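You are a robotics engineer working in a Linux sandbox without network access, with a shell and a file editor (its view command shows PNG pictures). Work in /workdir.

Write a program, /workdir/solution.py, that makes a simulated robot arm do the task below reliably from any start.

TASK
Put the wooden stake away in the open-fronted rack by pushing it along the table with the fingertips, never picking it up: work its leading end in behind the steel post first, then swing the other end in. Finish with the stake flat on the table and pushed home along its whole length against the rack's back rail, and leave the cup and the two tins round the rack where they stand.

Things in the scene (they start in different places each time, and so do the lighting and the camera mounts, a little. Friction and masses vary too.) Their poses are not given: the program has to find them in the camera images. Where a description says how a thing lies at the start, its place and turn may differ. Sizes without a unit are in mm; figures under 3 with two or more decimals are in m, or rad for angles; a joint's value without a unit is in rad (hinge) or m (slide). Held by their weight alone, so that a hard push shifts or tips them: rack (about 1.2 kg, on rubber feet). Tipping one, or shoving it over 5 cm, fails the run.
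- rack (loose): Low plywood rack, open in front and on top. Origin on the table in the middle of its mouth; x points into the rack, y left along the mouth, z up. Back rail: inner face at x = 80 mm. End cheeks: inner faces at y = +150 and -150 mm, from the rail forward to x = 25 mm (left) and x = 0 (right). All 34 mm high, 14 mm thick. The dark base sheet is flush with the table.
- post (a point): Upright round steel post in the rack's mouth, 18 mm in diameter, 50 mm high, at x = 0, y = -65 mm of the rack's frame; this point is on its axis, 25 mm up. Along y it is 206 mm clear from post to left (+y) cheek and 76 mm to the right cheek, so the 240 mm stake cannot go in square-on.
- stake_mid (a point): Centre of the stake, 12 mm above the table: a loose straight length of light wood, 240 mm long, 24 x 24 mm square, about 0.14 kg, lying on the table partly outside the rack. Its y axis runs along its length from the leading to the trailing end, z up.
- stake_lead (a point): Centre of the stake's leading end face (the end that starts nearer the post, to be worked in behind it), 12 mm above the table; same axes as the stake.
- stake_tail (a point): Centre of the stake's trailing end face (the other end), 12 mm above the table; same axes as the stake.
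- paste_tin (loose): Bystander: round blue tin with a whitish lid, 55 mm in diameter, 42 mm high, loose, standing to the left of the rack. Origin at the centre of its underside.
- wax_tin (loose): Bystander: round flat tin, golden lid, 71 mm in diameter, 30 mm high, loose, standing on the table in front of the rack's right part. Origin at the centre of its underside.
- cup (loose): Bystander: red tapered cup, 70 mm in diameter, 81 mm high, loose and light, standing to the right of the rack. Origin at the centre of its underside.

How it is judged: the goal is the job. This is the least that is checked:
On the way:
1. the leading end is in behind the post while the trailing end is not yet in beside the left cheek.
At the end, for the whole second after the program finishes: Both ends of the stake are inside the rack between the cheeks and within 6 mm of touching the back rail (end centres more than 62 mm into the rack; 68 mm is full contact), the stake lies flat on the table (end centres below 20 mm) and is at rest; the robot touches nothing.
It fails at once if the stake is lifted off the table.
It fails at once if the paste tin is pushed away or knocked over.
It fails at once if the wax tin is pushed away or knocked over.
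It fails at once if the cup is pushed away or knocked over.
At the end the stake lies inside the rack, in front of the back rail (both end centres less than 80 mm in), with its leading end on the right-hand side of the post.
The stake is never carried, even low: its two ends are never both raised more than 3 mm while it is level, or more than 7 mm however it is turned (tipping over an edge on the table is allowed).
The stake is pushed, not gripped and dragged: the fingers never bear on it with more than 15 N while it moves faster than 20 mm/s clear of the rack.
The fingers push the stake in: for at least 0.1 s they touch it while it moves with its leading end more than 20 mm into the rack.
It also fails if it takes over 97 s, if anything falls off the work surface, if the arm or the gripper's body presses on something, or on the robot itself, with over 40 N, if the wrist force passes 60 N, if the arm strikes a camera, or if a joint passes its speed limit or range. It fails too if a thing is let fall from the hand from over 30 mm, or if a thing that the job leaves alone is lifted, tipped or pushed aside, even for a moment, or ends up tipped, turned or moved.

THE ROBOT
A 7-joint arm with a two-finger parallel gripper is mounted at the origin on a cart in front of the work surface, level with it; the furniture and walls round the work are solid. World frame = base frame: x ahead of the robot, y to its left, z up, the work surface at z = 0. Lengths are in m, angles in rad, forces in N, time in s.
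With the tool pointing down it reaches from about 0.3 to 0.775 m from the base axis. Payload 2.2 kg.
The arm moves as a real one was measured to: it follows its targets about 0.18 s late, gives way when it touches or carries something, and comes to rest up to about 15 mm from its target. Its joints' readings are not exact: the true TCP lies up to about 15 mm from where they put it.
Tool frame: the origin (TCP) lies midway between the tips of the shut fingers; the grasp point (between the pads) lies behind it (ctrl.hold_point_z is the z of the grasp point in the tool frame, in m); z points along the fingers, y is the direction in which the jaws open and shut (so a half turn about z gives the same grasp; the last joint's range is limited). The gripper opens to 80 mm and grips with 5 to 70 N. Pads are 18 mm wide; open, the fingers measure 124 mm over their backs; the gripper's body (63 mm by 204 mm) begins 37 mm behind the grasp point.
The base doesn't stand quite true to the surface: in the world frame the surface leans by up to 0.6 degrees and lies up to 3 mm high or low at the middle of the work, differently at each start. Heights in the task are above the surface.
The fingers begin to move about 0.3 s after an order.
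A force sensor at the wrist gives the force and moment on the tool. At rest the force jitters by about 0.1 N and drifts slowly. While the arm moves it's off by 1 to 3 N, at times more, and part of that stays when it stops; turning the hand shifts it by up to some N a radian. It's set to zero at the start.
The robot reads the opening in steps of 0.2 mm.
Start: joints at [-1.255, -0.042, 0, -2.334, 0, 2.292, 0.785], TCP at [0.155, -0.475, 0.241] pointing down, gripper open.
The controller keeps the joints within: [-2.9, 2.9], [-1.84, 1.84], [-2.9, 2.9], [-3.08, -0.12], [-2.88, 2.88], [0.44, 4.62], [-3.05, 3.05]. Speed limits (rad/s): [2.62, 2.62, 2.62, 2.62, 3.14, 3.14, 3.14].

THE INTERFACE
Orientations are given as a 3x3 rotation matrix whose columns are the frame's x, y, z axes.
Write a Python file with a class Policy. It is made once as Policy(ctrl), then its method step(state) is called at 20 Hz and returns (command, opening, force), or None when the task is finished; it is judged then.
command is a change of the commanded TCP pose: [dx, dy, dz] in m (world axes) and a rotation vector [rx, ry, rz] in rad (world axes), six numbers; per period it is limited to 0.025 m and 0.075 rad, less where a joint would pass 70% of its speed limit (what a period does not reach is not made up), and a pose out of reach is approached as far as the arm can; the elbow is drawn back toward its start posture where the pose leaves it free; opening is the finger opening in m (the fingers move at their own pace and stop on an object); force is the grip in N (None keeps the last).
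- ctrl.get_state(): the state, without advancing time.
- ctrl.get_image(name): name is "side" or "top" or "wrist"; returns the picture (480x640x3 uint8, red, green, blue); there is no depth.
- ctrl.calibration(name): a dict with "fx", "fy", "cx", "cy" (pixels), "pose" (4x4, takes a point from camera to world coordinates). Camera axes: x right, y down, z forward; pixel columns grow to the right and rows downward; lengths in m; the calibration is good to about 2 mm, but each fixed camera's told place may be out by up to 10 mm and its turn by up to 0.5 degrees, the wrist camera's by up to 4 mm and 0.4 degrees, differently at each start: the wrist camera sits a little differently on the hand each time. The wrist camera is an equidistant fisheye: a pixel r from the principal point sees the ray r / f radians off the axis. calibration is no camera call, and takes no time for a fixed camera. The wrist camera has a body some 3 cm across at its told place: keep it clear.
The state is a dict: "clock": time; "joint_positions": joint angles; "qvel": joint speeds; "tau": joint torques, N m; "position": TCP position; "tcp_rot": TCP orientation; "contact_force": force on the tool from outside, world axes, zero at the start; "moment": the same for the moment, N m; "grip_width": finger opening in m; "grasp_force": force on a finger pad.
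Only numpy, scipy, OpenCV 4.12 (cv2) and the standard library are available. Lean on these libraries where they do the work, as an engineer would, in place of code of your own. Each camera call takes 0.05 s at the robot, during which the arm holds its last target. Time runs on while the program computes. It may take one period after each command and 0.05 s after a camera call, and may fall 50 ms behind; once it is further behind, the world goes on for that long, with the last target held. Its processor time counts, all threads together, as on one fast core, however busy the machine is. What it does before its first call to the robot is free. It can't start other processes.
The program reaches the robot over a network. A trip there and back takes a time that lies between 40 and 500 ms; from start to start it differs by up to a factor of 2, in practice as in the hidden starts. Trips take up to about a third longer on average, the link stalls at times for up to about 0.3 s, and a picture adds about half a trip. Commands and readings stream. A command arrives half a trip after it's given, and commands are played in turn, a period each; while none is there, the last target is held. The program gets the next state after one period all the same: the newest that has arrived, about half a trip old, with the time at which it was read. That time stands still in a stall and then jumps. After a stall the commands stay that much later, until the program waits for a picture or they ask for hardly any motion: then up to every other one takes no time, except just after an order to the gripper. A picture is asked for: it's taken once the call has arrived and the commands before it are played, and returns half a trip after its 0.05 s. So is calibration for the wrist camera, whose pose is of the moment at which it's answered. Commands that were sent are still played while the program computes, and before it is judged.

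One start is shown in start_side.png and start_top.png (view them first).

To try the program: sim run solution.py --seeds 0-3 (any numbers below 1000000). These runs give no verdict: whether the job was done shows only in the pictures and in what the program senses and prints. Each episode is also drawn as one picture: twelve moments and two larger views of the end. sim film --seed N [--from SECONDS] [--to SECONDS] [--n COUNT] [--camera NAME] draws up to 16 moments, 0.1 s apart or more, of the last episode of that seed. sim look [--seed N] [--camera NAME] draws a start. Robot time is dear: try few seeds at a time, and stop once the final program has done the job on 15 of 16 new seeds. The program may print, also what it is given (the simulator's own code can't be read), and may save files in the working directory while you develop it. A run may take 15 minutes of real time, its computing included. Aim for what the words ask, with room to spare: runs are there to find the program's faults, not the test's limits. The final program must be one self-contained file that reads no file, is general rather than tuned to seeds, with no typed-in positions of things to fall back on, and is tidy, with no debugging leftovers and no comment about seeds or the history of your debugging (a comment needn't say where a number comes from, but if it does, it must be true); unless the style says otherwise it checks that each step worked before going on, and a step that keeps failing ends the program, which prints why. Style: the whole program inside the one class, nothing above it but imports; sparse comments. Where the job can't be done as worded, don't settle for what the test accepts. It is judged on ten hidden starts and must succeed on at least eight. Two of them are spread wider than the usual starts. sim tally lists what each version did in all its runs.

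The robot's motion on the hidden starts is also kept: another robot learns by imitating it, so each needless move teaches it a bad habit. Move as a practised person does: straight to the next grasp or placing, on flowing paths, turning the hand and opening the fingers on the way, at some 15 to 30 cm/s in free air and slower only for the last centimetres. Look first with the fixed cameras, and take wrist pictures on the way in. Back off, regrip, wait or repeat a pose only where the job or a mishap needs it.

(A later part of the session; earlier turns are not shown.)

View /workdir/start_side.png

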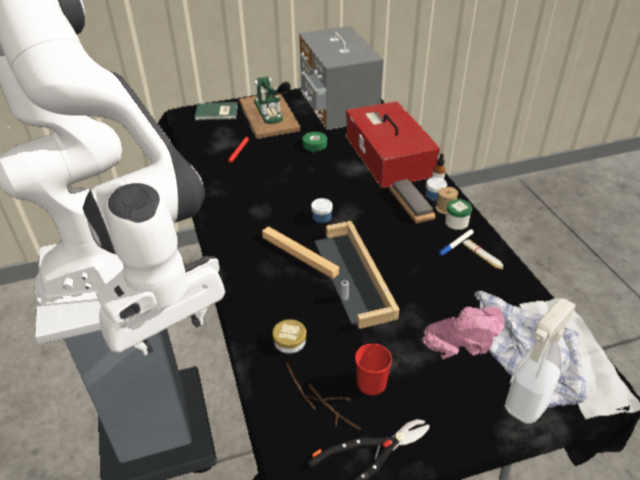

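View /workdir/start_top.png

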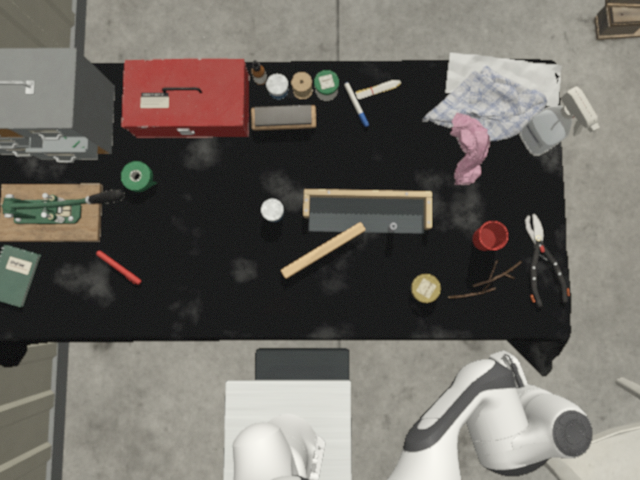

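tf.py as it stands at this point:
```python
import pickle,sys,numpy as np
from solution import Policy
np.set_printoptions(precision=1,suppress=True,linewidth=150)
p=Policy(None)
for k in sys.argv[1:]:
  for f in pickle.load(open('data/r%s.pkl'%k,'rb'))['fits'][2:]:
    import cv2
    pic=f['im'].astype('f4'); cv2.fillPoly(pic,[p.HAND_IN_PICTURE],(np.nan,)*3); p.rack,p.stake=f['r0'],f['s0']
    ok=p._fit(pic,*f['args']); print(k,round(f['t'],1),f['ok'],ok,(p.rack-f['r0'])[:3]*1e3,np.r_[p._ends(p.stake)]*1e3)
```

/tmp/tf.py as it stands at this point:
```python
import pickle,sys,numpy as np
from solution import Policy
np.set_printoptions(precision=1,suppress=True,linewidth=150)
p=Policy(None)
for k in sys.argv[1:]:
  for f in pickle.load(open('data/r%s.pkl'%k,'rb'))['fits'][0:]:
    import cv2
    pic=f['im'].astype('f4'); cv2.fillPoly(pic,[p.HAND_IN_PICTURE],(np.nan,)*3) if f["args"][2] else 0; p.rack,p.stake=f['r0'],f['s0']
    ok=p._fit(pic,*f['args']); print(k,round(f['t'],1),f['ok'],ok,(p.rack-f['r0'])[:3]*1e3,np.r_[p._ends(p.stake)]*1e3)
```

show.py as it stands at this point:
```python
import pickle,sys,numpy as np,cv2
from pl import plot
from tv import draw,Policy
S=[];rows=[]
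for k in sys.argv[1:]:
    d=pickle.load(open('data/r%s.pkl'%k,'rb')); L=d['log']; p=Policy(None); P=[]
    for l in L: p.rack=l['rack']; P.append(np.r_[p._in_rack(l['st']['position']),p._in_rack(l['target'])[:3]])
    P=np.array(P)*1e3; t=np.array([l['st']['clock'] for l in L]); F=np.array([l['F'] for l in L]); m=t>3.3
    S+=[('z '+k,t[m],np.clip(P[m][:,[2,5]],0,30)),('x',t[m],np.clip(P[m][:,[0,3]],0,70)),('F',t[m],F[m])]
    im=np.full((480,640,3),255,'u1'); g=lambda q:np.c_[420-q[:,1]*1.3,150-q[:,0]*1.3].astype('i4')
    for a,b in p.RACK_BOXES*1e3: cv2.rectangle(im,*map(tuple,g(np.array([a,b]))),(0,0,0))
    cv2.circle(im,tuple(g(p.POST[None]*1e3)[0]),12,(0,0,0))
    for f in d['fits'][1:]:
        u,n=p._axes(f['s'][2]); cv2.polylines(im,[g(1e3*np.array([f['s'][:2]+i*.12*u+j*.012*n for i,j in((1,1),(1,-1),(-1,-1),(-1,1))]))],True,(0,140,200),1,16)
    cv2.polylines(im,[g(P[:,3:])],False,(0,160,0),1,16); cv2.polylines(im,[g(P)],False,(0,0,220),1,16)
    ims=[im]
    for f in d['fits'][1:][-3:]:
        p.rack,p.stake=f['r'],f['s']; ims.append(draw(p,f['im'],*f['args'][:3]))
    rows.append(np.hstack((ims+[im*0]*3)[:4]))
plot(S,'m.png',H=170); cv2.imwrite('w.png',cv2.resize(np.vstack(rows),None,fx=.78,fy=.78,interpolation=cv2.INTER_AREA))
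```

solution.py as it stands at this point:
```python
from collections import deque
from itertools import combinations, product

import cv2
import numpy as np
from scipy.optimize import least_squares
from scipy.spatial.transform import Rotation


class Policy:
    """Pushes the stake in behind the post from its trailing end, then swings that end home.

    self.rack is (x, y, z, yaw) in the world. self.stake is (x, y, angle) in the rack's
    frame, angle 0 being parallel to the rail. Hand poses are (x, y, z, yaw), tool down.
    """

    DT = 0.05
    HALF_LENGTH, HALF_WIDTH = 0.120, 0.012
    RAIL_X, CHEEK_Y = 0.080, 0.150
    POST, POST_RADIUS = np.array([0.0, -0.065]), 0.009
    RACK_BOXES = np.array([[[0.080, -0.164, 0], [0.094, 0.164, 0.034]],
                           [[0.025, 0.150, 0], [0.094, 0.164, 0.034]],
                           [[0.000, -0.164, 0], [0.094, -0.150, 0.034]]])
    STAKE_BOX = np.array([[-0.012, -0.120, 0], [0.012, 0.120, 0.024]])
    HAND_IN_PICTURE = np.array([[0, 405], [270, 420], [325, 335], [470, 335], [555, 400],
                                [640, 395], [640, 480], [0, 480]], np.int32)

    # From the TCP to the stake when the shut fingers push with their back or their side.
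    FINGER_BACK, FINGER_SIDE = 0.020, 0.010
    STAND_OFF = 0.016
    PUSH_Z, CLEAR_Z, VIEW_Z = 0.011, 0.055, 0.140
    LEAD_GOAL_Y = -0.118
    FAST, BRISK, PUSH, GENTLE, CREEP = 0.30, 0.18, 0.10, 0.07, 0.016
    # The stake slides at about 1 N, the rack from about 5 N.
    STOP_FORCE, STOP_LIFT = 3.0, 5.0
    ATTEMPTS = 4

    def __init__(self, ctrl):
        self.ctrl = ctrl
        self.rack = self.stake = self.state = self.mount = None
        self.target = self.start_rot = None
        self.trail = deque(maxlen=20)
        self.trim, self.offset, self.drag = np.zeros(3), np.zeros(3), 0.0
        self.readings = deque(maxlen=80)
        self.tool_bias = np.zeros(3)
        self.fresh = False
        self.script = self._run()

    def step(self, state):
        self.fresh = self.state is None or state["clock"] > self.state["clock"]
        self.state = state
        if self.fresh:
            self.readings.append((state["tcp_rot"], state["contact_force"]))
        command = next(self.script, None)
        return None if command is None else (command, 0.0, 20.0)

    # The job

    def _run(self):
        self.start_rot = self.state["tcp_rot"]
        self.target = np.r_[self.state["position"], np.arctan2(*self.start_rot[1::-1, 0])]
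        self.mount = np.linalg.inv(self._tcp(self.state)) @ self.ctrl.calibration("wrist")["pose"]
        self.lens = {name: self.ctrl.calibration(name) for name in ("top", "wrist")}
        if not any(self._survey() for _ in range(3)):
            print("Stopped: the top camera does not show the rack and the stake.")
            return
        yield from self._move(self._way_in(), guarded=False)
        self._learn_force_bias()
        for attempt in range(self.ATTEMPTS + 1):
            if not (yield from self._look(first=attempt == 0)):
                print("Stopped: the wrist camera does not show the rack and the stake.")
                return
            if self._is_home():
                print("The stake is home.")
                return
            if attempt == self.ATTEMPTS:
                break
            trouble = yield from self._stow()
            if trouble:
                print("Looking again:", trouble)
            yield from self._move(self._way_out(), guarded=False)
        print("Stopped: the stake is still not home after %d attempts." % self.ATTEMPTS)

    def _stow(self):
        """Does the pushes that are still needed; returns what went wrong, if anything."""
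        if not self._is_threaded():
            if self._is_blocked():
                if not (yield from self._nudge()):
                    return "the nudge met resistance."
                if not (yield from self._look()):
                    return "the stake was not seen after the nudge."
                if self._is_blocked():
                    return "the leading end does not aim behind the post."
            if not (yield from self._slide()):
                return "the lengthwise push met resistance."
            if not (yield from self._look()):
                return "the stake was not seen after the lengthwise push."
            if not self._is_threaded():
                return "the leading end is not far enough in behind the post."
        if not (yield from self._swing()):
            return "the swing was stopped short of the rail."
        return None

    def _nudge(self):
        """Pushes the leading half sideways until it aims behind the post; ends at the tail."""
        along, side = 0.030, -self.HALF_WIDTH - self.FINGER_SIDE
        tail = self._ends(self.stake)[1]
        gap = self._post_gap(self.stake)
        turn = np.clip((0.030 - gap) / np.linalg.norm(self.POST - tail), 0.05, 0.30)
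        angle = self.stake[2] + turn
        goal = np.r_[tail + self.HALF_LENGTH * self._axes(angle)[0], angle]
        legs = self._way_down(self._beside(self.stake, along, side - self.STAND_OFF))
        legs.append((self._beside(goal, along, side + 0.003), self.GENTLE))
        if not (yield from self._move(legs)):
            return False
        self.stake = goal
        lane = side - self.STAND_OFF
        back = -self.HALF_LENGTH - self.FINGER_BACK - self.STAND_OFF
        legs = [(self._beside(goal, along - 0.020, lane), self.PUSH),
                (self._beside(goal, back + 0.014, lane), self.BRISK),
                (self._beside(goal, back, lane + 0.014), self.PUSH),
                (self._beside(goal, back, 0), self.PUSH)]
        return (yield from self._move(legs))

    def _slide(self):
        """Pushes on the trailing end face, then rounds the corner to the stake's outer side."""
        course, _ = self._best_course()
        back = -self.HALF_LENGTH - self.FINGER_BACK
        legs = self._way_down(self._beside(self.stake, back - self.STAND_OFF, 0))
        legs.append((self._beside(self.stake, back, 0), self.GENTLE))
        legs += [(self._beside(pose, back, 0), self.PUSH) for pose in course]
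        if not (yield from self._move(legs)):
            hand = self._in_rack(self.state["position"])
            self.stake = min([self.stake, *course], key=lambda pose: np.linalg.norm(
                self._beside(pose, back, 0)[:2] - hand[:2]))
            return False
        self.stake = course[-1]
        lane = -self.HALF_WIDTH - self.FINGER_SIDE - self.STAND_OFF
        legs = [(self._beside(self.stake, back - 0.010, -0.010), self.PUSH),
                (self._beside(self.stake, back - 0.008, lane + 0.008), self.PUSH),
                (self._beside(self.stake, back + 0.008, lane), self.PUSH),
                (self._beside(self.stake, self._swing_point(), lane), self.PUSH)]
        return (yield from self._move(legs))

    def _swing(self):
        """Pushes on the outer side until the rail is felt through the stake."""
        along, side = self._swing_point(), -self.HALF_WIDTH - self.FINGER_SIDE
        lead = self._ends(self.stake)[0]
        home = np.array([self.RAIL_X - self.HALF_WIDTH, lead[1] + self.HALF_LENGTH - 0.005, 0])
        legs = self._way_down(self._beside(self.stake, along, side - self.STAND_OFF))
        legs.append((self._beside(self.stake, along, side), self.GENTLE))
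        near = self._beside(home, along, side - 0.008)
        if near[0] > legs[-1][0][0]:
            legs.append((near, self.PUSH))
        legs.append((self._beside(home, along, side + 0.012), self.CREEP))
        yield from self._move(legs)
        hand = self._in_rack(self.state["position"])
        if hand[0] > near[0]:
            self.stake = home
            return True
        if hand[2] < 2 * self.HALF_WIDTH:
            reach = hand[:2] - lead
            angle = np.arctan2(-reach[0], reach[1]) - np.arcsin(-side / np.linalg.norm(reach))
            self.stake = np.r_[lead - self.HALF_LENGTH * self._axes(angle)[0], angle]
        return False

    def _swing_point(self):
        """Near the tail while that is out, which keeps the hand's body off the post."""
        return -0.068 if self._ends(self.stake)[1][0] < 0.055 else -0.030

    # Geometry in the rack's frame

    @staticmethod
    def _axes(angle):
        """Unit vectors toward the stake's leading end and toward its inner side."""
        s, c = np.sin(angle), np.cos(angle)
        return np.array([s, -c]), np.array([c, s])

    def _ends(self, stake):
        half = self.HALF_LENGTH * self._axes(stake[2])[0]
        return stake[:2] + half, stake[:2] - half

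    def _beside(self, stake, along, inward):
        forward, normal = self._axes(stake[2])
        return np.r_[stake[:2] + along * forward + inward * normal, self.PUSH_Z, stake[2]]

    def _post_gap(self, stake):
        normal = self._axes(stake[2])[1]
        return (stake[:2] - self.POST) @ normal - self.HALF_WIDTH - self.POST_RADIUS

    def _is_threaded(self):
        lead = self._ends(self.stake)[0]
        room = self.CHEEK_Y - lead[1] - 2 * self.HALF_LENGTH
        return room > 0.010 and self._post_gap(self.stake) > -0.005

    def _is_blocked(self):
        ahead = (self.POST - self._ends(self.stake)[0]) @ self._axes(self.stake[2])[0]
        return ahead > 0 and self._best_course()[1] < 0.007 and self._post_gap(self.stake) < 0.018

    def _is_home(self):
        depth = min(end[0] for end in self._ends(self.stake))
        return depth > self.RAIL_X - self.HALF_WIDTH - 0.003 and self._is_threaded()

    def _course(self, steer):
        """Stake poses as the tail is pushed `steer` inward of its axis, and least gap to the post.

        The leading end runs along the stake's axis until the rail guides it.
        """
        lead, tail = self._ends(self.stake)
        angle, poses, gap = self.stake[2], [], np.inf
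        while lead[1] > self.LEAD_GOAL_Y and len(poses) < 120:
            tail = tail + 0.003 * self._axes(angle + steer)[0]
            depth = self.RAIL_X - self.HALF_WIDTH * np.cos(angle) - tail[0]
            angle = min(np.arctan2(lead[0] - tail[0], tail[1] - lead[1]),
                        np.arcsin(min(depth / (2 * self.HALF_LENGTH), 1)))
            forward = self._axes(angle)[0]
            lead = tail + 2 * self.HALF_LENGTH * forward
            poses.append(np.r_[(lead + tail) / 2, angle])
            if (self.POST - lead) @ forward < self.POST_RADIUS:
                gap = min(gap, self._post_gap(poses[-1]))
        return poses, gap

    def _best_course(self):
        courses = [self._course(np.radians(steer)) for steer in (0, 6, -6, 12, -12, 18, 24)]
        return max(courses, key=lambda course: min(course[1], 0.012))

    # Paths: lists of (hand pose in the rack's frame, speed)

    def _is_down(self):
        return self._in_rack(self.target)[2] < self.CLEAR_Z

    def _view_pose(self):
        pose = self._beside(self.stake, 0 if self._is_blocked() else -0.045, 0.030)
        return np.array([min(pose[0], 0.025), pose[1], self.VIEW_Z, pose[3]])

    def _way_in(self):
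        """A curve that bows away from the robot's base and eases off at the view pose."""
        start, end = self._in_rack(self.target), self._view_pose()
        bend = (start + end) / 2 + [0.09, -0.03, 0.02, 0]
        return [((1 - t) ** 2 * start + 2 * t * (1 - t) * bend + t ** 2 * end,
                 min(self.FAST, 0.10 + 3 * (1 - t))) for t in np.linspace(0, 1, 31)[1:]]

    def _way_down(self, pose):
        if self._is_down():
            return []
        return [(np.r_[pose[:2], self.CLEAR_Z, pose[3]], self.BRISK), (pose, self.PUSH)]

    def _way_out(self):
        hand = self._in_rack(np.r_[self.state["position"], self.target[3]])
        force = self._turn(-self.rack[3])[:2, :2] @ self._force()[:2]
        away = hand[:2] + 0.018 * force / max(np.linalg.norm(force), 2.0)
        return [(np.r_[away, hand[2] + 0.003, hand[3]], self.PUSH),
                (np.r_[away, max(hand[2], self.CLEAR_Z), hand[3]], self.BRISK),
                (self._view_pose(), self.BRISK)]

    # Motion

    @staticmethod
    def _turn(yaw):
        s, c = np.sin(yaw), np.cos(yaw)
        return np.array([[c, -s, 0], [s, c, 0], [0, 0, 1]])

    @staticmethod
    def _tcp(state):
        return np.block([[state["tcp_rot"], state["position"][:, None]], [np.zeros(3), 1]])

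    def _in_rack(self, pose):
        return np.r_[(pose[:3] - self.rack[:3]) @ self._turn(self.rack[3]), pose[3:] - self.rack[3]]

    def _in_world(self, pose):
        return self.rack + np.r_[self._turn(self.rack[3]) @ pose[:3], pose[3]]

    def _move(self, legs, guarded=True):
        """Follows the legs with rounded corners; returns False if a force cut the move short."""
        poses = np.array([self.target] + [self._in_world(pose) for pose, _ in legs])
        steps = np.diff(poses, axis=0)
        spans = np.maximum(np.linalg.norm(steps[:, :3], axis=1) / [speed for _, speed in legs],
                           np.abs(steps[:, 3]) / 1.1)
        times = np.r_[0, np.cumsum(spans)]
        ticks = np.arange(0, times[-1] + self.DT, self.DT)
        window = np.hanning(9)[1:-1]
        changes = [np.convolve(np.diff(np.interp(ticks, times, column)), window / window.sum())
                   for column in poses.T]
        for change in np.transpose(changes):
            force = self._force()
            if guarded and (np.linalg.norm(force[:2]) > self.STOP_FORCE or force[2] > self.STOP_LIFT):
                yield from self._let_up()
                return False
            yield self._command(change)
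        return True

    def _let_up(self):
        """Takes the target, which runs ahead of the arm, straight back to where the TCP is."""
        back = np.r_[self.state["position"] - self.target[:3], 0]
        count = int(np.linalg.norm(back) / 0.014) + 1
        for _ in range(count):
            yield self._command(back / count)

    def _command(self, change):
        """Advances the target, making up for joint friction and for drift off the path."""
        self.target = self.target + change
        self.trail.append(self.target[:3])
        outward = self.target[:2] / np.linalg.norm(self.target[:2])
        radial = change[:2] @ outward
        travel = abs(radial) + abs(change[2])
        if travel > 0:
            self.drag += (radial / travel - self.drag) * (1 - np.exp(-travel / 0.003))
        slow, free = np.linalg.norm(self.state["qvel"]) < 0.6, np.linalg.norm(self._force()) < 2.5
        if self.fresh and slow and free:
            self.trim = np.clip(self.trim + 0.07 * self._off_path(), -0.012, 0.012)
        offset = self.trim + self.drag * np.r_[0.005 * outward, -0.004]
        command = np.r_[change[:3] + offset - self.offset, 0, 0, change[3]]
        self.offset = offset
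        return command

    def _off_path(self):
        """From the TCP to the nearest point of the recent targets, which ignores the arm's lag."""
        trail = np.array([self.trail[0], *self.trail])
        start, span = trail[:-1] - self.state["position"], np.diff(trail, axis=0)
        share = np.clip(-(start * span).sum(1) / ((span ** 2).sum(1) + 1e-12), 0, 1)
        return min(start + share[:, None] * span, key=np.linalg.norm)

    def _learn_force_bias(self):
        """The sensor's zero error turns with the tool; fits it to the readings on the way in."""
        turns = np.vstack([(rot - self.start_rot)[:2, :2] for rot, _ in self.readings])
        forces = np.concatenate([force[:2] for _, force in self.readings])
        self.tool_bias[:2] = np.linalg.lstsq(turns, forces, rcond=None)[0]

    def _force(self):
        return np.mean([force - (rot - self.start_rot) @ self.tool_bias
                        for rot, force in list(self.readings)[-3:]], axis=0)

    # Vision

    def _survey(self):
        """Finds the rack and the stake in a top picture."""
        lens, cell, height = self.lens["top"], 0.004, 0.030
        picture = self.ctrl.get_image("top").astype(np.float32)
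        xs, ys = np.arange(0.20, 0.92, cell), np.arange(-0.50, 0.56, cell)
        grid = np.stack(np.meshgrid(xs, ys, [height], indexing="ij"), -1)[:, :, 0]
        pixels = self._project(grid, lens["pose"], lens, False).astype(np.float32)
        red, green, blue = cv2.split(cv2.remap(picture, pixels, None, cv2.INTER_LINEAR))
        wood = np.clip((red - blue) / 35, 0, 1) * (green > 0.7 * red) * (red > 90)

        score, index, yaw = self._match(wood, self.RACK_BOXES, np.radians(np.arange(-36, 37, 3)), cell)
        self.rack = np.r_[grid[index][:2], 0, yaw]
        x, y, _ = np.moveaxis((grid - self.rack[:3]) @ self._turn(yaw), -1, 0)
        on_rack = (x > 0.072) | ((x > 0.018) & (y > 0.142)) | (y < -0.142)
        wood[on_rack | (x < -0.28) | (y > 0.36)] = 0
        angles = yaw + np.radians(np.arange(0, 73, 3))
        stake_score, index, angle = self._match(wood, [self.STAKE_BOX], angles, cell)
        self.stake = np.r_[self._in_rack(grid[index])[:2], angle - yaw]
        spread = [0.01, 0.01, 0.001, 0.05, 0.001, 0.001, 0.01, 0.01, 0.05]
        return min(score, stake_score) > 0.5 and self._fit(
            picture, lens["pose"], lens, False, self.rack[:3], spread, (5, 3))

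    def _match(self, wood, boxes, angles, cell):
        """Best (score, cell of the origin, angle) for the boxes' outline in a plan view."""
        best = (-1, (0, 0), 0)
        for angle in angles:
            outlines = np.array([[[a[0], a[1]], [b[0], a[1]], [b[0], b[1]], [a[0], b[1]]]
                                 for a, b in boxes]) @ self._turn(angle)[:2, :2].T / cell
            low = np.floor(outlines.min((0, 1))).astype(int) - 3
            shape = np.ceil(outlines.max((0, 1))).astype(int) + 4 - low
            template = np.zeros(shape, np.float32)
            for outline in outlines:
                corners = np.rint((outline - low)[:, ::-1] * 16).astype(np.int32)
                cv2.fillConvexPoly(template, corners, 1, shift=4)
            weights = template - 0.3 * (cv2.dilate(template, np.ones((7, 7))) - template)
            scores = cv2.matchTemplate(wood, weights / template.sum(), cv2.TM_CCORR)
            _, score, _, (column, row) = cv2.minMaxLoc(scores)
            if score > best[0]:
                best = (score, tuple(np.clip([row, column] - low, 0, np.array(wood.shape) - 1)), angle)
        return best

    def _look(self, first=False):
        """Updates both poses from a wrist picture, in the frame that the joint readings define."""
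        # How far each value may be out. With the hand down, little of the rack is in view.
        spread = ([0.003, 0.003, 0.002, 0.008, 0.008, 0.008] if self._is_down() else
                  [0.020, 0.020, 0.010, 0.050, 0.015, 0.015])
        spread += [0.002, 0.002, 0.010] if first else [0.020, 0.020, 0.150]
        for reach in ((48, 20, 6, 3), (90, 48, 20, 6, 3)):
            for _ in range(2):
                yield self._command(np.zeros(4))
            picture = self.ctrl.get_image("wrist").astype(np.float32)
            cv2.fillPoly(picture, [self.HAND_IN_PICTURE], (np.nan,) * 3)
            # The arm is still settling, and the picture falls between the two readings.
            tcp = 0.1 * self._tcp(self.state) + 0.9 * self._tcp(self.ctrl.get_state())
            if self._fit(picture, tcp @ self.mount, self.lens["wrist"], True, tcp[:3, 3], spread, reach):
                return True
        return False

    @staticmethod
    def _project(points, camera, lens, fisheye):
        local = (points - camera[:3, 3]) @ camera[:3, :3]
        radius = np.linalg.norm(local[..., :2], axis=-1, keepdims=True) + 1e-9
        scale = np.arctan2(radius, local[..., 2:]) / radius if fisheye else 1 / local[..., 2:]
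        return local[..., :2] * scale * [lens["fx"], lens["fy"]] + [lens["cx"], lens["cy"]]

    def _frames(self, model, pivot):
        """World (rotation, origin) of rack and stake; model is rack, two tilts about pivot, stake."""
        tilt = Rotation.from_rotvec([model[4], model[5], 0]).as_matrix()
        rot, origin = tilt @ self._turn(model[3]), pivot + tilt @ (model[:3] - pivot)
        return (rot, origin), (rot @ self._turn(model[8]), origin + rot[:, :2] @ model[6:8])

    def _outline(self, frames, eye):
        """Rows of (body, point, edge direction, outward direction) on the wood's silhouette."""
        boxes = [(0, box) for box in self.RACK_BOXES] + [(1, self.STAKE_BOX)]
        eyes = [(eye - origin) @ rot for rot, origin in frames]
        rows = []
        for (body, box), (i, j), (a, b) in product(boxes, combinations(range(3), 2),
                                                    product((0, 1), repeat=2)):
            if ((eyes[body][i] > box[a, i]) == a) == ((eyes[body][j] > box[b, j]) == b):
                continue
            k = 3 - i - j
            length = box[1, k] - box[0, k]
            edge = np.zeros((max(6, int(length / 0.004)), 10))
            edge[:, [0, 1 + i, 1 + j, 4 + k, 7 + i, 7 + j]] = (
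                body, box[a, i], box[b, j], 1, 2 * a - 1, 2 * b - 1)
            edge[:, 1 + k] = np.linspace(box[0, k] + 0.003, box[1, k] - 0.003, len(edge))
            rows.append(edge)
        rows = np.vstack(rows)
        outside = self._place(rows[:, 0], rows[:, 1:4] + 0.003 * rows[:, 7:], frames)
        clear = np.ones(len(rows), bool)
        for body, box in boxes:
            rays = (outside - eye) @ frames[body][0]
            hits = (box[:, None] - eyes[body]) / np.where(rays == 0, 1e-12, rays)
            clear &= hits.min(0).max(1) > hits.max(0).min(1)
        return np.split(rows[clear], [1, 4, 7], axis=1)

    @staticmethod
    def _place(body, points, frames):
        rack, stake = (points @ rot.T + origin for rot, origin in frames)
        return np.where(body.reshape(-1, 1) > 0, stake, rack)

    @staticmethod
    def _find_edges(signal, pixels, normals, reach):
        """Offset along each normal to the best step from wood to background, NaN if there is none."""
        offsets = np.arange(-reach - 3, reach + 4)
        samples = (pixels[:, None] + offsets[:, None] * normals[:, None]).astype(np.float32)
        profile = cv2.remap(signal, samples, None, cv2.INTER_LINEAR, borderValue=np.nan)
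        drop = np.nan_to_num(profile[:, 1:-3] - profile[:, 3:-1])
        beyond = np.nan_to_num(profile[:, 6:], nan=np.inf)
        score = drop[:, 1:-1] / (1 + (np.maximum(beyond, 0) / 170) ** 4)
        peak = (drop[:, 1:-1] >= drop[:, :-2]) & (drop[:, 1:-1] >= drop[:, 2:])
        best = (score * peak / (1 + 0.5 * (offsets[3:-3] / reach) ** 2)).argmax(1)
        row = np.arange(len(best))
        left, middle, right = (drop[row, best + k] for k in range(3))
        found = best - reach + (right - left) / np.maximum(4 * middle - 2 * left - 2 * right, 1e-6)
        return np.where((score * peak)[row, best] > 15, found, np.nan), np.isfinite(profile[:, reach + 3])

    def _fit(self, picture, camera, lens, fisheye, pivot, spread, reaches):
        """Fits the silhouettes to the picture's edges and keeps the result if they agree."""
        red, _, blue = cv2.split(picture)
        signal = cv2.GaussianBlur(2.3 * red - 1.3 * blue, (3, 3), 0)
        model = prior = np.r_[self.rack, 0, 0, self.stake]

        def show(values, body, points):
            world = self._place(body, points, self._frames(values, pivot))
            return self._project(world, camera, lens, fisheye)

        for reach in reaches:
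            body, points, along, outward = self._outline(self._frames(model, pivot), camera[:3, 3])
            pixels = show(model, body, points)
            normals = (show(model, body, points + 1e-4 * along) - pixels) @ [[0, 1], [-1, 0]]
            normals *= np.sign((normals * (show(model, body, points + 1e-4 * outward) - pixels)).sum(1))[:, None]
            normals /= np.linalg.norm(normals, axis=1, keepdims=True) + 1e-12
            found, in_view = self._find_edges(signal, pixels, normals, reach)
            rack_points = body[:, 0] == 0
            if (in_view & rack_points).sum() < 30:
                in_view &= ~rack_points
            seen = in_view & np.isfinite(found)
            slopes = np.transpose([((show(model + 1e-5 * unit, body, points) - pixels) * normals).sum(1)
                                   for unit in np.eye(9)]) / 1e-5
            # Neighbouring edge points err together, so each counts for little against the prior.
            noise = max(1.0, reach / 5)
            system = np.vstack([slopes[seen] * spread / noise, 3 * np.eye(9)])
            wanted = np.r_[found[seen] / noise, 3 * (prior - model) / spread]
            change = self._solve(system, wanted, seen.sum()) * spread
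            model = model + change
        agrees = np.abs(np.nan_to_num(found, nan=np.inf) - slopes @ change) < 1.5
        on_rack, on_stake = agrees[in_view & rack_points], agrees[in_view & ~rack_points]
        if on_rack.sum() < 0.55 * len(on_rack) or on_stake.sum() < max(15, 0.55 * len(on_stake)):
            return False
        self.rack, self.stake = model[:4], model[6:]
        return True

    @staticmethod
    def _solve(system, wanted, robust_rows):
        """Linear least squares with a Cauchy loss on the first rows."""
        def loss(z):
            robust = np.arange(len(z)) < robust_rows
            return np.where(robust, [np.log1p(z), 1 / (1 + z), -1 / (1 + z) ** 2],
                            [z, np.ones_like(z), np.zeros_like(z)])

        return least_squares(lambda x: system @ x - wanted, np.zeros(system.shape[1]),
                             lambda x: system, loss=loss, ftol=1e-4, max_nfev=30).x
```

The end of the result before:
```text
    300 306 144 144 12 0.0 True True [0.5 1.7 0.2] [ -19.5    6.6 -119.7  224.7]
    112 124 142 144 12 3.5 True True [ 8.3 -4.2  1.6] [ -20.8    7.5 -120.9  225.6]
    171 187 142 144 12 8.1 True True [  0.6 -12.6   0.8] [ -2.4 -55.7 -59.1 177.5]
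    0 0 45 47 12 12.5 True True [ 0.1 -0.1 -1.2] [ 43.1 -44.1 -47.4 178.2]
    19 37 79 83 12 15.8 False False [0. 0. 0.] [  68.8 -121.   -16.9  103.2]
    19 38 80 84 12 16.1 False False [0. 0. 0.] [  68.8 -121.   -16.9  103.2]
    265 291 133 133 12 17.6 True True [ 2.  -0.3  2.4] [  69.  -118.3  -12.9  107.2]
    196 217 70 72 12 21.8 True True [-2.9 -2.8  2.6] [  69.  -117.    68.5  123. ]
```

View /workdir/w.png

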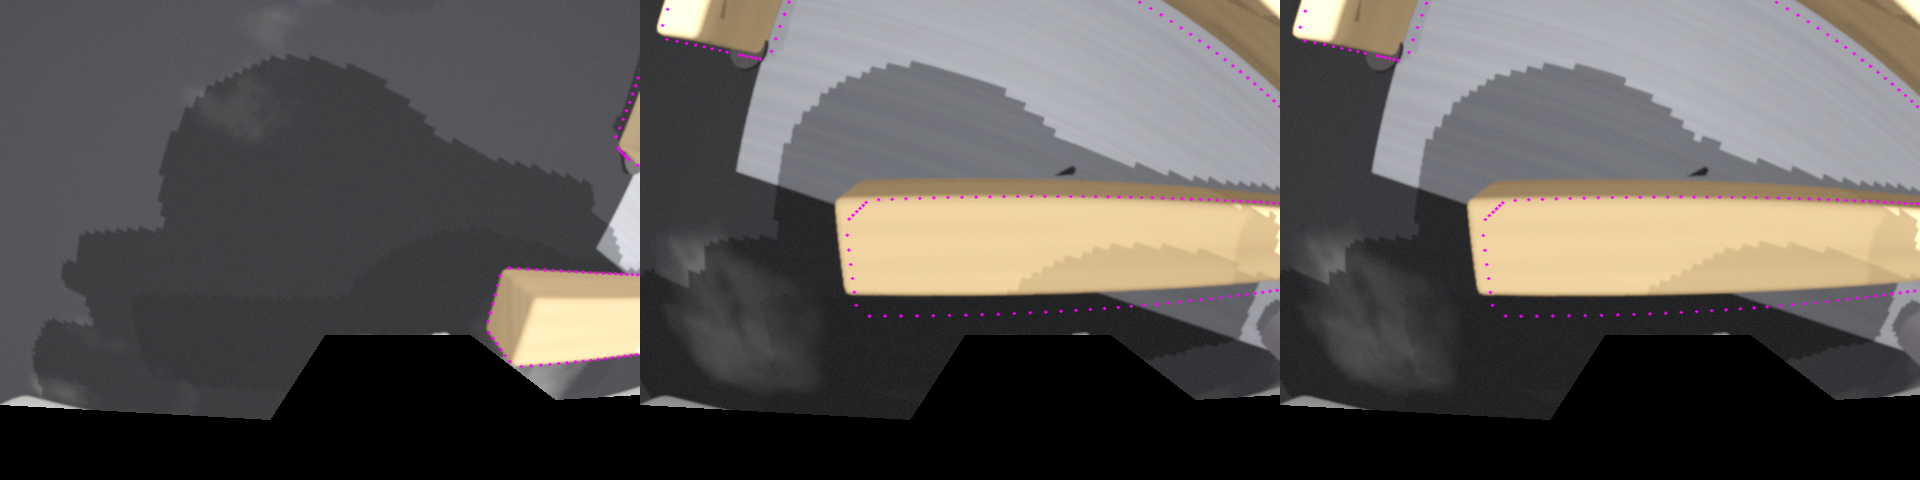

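```bash
cd /workdir; python3 - <<'E'
s=open('solution.py').read()
def rep(a,b,n=1):
    global s
    assert s.count(a)==n,a
    s=s.replace(a,b)
rep('''            if (in_view & rack_points).sum() < 30:
''','''            if (in_view & rack_points).sum() < 70:  # too little of the rack to go by
''')
rep("[325, 335], [470, 335]","[325, 328], [470, 328]")
rep('''    def _beside(self, stake, along, inward):
''','''    def _beside(self, stake, along, inward, up=0.0):
''')
rep("self.PUSH_Z, stake[2]]","self.PUSH_Z + up, stake[2]]")
rep("along - 0.020, lane)","along - 0.020, lane, 0.003)")
rep("back + 0.014, lane)","back + 0.014, lane, 0.003)")
rep("back - 0.010, -0.010)","back - 0.010, -0.010, 0.002)")
rep("back - 0.008, lane + 0.008)","back - 0.008, lane + 0.008, 0.003)")
rep("back + 0.008, lane)","back + 0.008, lane, 0.003)")
rep('''                print("The stake is home.")
''','''                depths = tuple(1000 * end[0] for end in self._ends(self.stake))
                print("The stake is home, its ends %.1f and %.1f mm into the rack." % depths)
''')
open('solution.py','w').write(s)
E
python3 tf.py 8 12 | cut -c1-80; sim run solution.py --seeds 1000-1007
```

```text
8 7.1 True True [ 0.1  0.  -1.1] [   3.8   20.6 -117.2  227.8]
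8 10.9 True True [-0.   0.1  0.7] [  65.5 -117.8  -35.6   99.9]
8 14.7 True True [-4.7  1.9  1.7] [  66.5 -124.3   67.6  115.7]
12 8.1 True True [  0.6 -12.6   0.8] [ -2.4 -55.7 -59.1 177.5]
12 12.5 True True [ 0.1 -0.1 -1.2] [ 43.1 -44.1 -47.3 178.2]
12 15.8 False True [ 0.1  0.1 -0. ] [  69.6 -118.2  -12.4  107.4]
12 16.1 False True [ 0.1  0.1 -0.2] [  69.1 -117.4  -12.8  108.2]
12 17.6 True True [ 2.  -0.3  2.4] [  69.  -118.3  -12.9  107.2]
12 21.8 True True [-2.9 -2.8  2.6] [  69.  -117.    68.5  123. ]
seed 1000: ran (13.75 s)
  peaks (forces smoothed over 0.04 s; joint_speed as a share of its limit): {'wrist_N': 6.22, 'joint_speed': 0.2}
  printed:
    The stake is home, its ends 67.8 and 68.4 mm into the rack.
seed 1001: ran (16.62 s)
  peaks (forces smoothed over 0.04 s; joint_speed as a share of its limit): {'wrist_N': 5.13, 'joint_speed': 0.2}
  printed:
    The stake is home, its ends 68.2 and 68.5 mm into the rack.
seed 1002: ran (16.22 s)
  peaks (forces smoothed over 0.04 s; joint_speed as a share of its limit): {'wrist_N': 4.94, 'joint_speed': 0.18}
  printed:
    The stake is home, its ends 68.0 and 68.1 mm into the rack.
seed 1003: ran (13.71 s)
  peaks (forces smoothed over 0.04 s; joint_speed as a share of its limit): {'wrist_N': 5.9, 'joint_speed': 0.18}
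  printed:
    The stake is home, its ends 69.6 and 69.3 mm into the rack.
seed 1004: ran (13.99 s)
  peaks (forces smoothed over 0.04 s; joint_speed as a share of its limit): {'wrist_N': 5.55, 'joint_speed': 0.18}
  printed:
    The stake is home, its ends 68.0 and 68.1 mm into the rack.
seed 1005: ran (17.27 s)
  peaks (forces smoothed over 0.04 s; joint_speed as a share of its limit): {'wrist_N': 19.33, 'joint_speed': 0.26}
  printed:
    Looking again: the lengthwise push met resistance.
    Looking again: the lengthwise push met resistance.
    Looking again: the lengthwise push met resistance.
    Looking again: the lengthwise push met resistance.
    Stopped: the stake is still not home after 4 attempts.
seed 1006: ran (13.57 s)
  peaks (forces smoothed over 0.04 s; joint_speed as a share of its limit): {'wrist_N': 4.83, 'joint_speed': 0.18}
  printed:
    The stake is home, its ends 68.2 and 68.2 mm into the rack.
seed 1007: ran (14.08 s)
  peaks (forces smoothed over 0.04 s; joint_speed as a share of its limit): {'wrist_N': 6.84, 'joint_speed': 0.21}
  printed:
    The stake is home, its ends 67.8 and 68.2 mm into the rack.
seed 1000 drawn, picture: /workdir/pics/film_25_1000.png
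seed 1001 drawn, picture: /workdir/pics/film_25_1001.png
seed 1002 drawn, picture: /workdir/pics/film_25_1002.png
seed 1003 drawn, picture: /workdir/pics/film_25_1003.png
seed 1004 drawn, picture: /workdir/pics/film_25_1004.png
seed 1005 drawn, picture: /workdir/pics/film_25_1005.png
seed 1006 drawn, picture: /workdir/pics/film_25_1006.png
seed 1007 drawn, picture: /workdir/pics/film_25_1007.png
8 run
```

View /workdir/pics/film_25_1005.png

```bash
cd /workdir; cat solution.py devtail.py > dev.py; sim run dev.py --seeds 1005; python3 show.py 13
```

View /workdir/m.png

View /workdir/w.png

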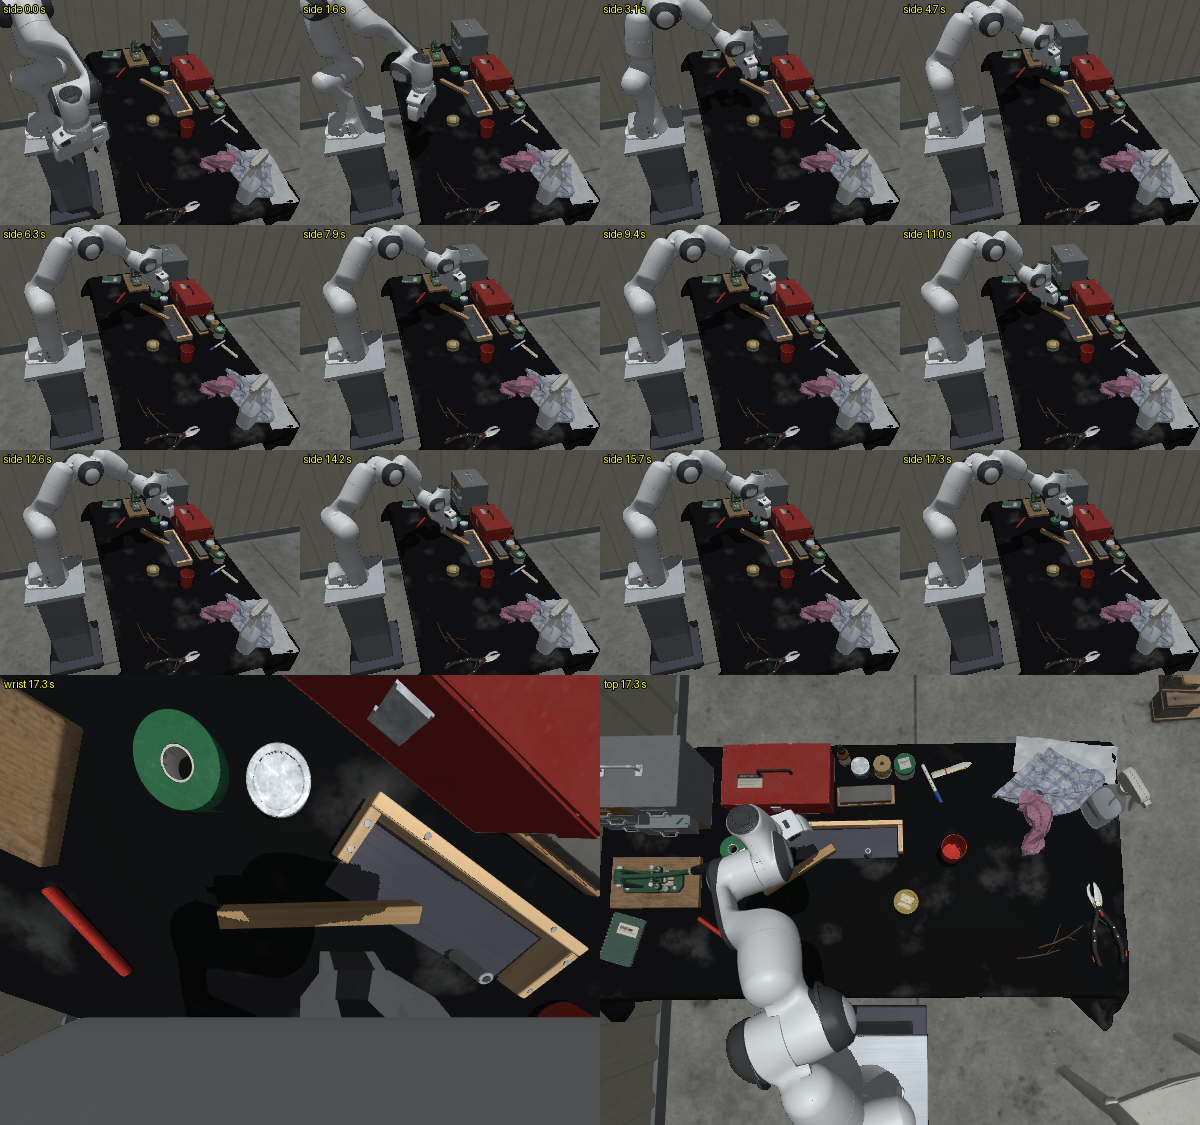

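```text
seed 1005: ran (17.27 s)
  peaks (forces smoothed over 0.04 s; joint_speed as a share of its limit): {'wrist_N': 19.33, 'joint_speed': 0.26}
  printed:
    0.0 True rack [656.5, 58.0, 0.1, 0.6] pred [17.4, 39.4, -113.4, 240.6, 33.0] seen [18.9, 38.8, -109.8, 241.3, 32.4] gap 51
    3.8 True rack [675.1, 64.6, 7.4, -0.4] pred [18.9, 38.8, -109.8, 241.3, 32.4] seen [17.3, 39.1, -111.4, 241.7, 32.4] gap 49
    Looking again: the lengthwise push met resistance.
    6.4 True rack [672.2, 67.3, 8.1, -0.6] pred [33.4, 13.8, -95.3, 216.4, 32.4] seen [18.2, 39.0, -111.8, 240.7, 32.8] gap 51
    Looking again: the lengthwise push met resistance.
    8.8 True rack [673.1, 67.3, 8.0, -0.5] pred [57.2, -21.6, -72.8, 180.2, 32.8] seen [47.8, -6.9, -81.9, 195.1, 32.7] gap 51
    Looking again: the lengthwise push met resistance.
    12.4 True rack [671.7, 67.7, 8.8, -0.5] pred [47.8, -6.9, -81.9, 195.1, 32.7] seen [46.3, -5.0, -81.5, 198.2, 32.2] gap 50
    Looking again: the lengthwise push met resistance.
    15.8 True rack [672.5, 67.8, 9.0, -0.5] pred [46.3, -5.0, -81.5, 198.2, 32.2] seen [37.1, 10.7, -91.7, 213.2, 32.5] gap 51
    Stopped: the stake is still not home after 4 attempts.
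    log 13
seed 1005 drawn, picture: /workdir/pics/film_26_1005.png
1 run
```

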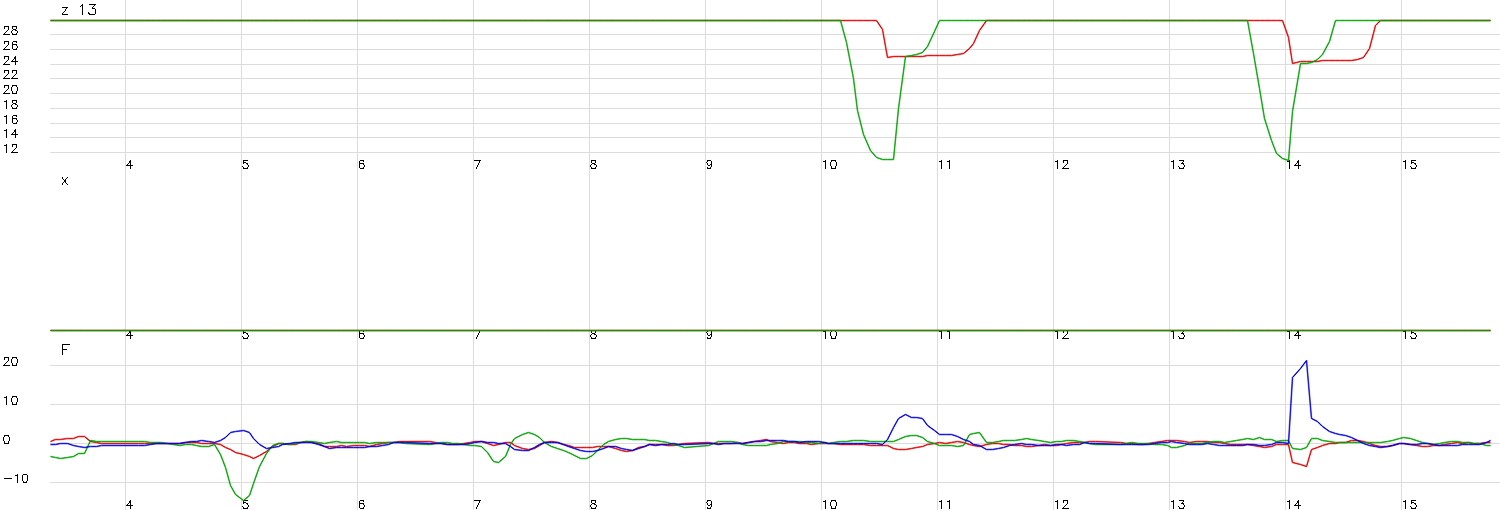

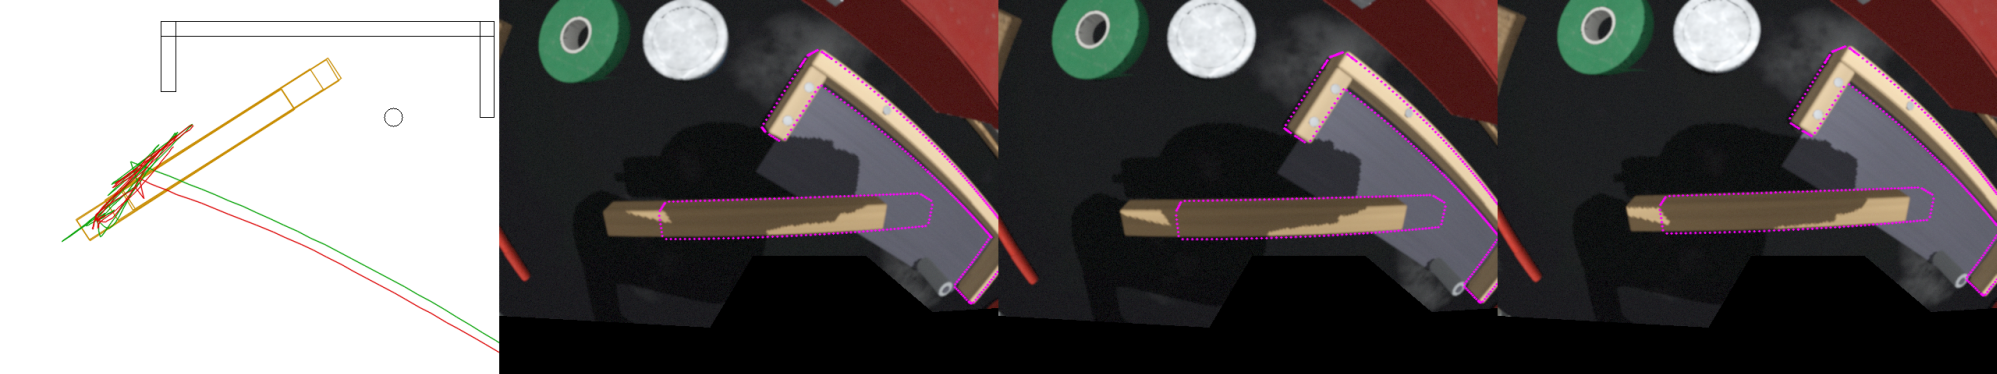

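```bash
cd /workdir; python3 - <<'E'
import pickle,numpy as np,cv2
d=pickle.load(open('data/r13.pkl','rb'))
for l in d['log']:
    s=l['st']
    if 4.55<s['clock']<5.1 or 6.9<s['clock']<7.3: print(round(s['clock'],2),(s['position']*1e3).round(),s['contact_force'].round(1),s['moment'].round(2))
d=pickle.load(open('data/s0.pkl','rb'))
g=lambda i:np.clip(255*(i/255.)**.6,0,255).astype('u1')
cv2.imwrite('w.png',cv2.resize(g(np.hstack([d['top'][130:310,0:200],d['side'][50:230,220:420]]))[:,:,::-1],None,fx=5,fy=5,interpolation=cv2.INTER_CUBIC))
E
sim film --seed 1005 --from 4.4 --to 5.2 --n 4 --camera top
```

View /workdir/w.png

```text
4.57 [600. 265. 131.] [ 1.6 -3.9  0.8] [ 0.14  0.05 -0.08]
4.62 [597. 270. 128.] [ 1.3 -4.   0.7] [ 0.18  0.05 -0.08]
4.66 [594. 276. 124.] [ 1.3 -3.6  0.8] [ 0.17  0.06 -0.07]
4.72 [589. 283. 118.] [ 1.5 -3.9  0.5] [ 0.19  0.07 -0.07]
4.77 [584. 290. 113.] [ 1.2 -2.7 -0.4] [ 0.19  0.08 -0.07]
4.82 [580. 294. 107.] [  0.9 -11.3   2.8] [-0.32 -0.06 -0.04]
4.87 [577. 294. 101.] [ -0.9 -13.9   2.8] [-0.43  0.19 -0.09]
4.91 [575. 295.  97.] [ -0.6 -16.8   3.1] [-0.5   0.22 -0.11]
4.95 [572. 295.  93.] [ -1.1 -17.8   3.7] [-0.52  0.19 -0.13]
5.02 [569. 296.  86.] [ -2.6 -18.3   3.4] [-0.47  0.25 -0.17]
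5.07 [567. 297.  83.] [ -2.1 -13.1   1.8] [-0.2   0.29 -0.11]
6.92 [640. 236. 149.] [ 1.3 -3.6  0.1] [ 0.13  0.06 -0.08]
6.97 [639. 239. 148.] [ 2.  -3.9  0.3] [ 0.14  0.03 -0.07]
7.01 [637. 241. 147.] [ 2.  -3.9  0.4] [ 0.12  0.02 -0.08]
7.07 [633. 246. 144.] [ 1.5 -4.2  0.9] [ 0.15  0.05 -0.09]
7.12 [628. 251. 139.] [ 0.7 -8.  -0.2] [-0.33  0.26  0.01]
7.17 [624. 253. 134.] [  0.6 -11.5   0.7] [-0.63  0.14  0.31]
7.22 [620. 255. 130.] [ 1.7 -4.6  0. ] [ 0.02  0.07 -0.08]
7.28 [615. 263. 124.] [ 2.2 -3.5 -0.6] [ 0.13  0.03 -0.08]
picture: /workdir/pics/part_0_1005.png
```

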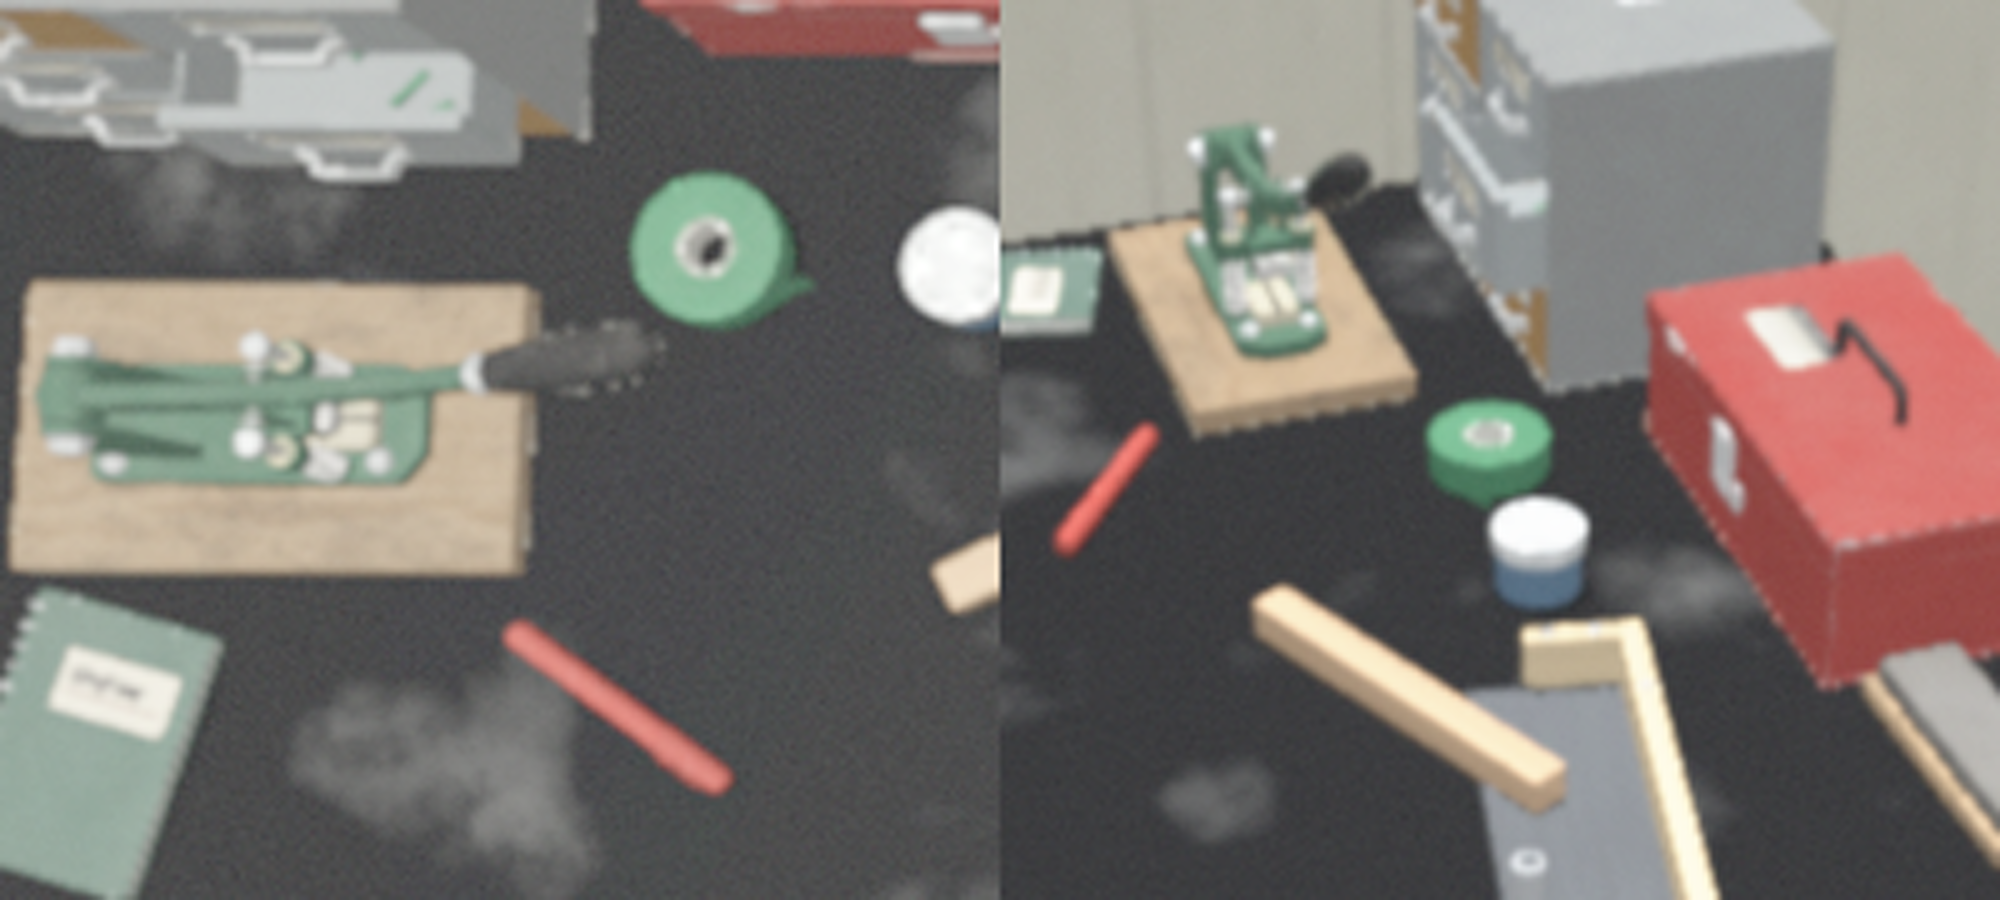

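View /workdir/pics/part_0_1005.png

```bash
cd /workdir; python3 - <<'E'
import pickle,numpy as np
d=pickle.load(open('data/s0.pkl','rb'))
def ray(c,u,v): r=c['pose'][:3,:3]@[(u-c['cx'])/c['fx'],(v-c['cy'])/c['fy'],1]; return c['pose'][:3,3],r/np.linalg.norm(r)
def tri(a,b):
    A=sum(np.eye(3)-np.outer(r,r) for o,r in (a,b)); return (np.linalg.solve(A,sum((np.eye(3)-np.outer(r,r))@o for o,r in (a,b)))*1e3).round()
T=lambda u,v,a,b:tri(ray(d['top_cal'],u/5,130+v/5),ray(d['side_cal'],220+(a-1000)/5,50+b/5))
print('knob tip',T(655,345,1355,172),'ferrule',T(475,372,1295,192),'tape',T(707,247,1490,433),'board',T(527,572,1197,412),'pen',T(722,783,1065,545))
E
```

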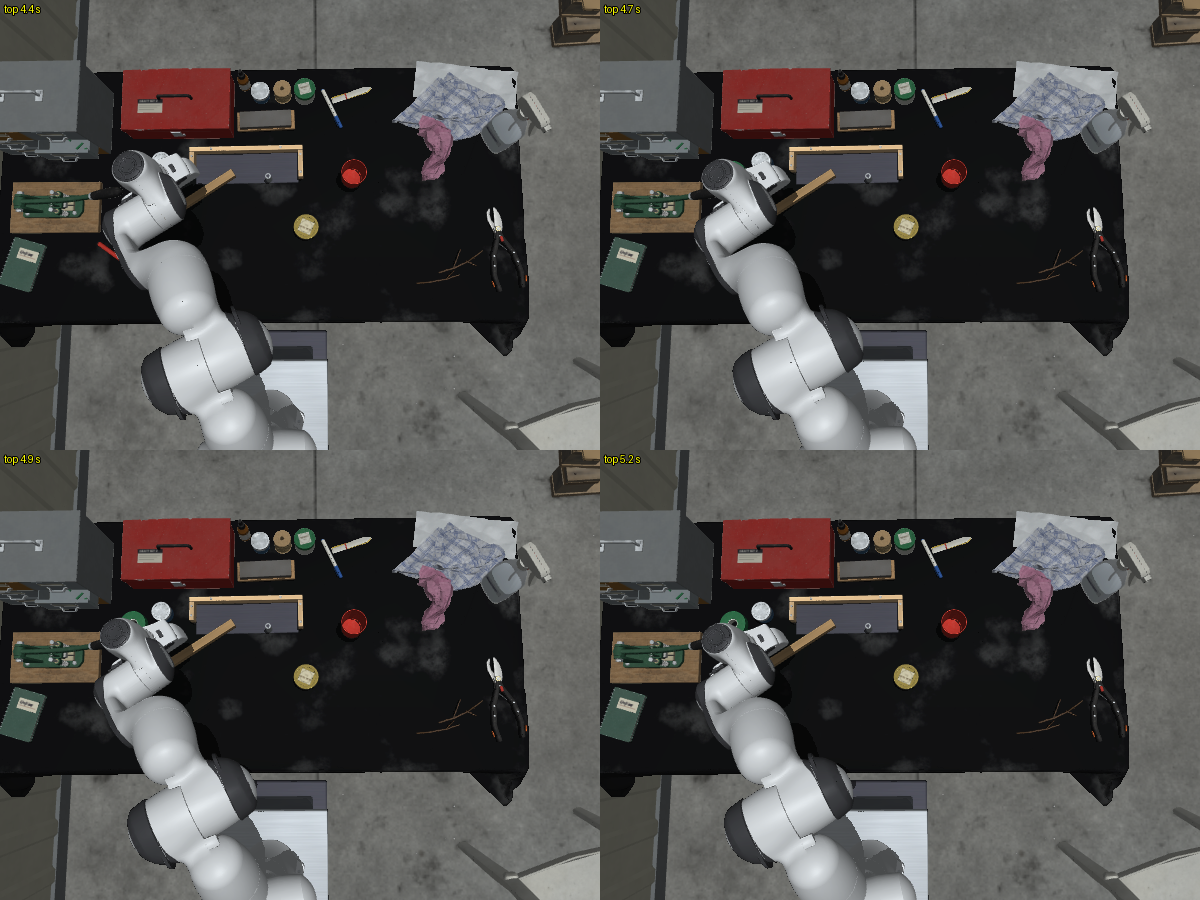

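```text
knob tip [588. 342. 248.] ferrule [582. 447. 188.] tape [682. 401.  27.] board [512. 488.  27.] pen [403. 389.   9.]
```

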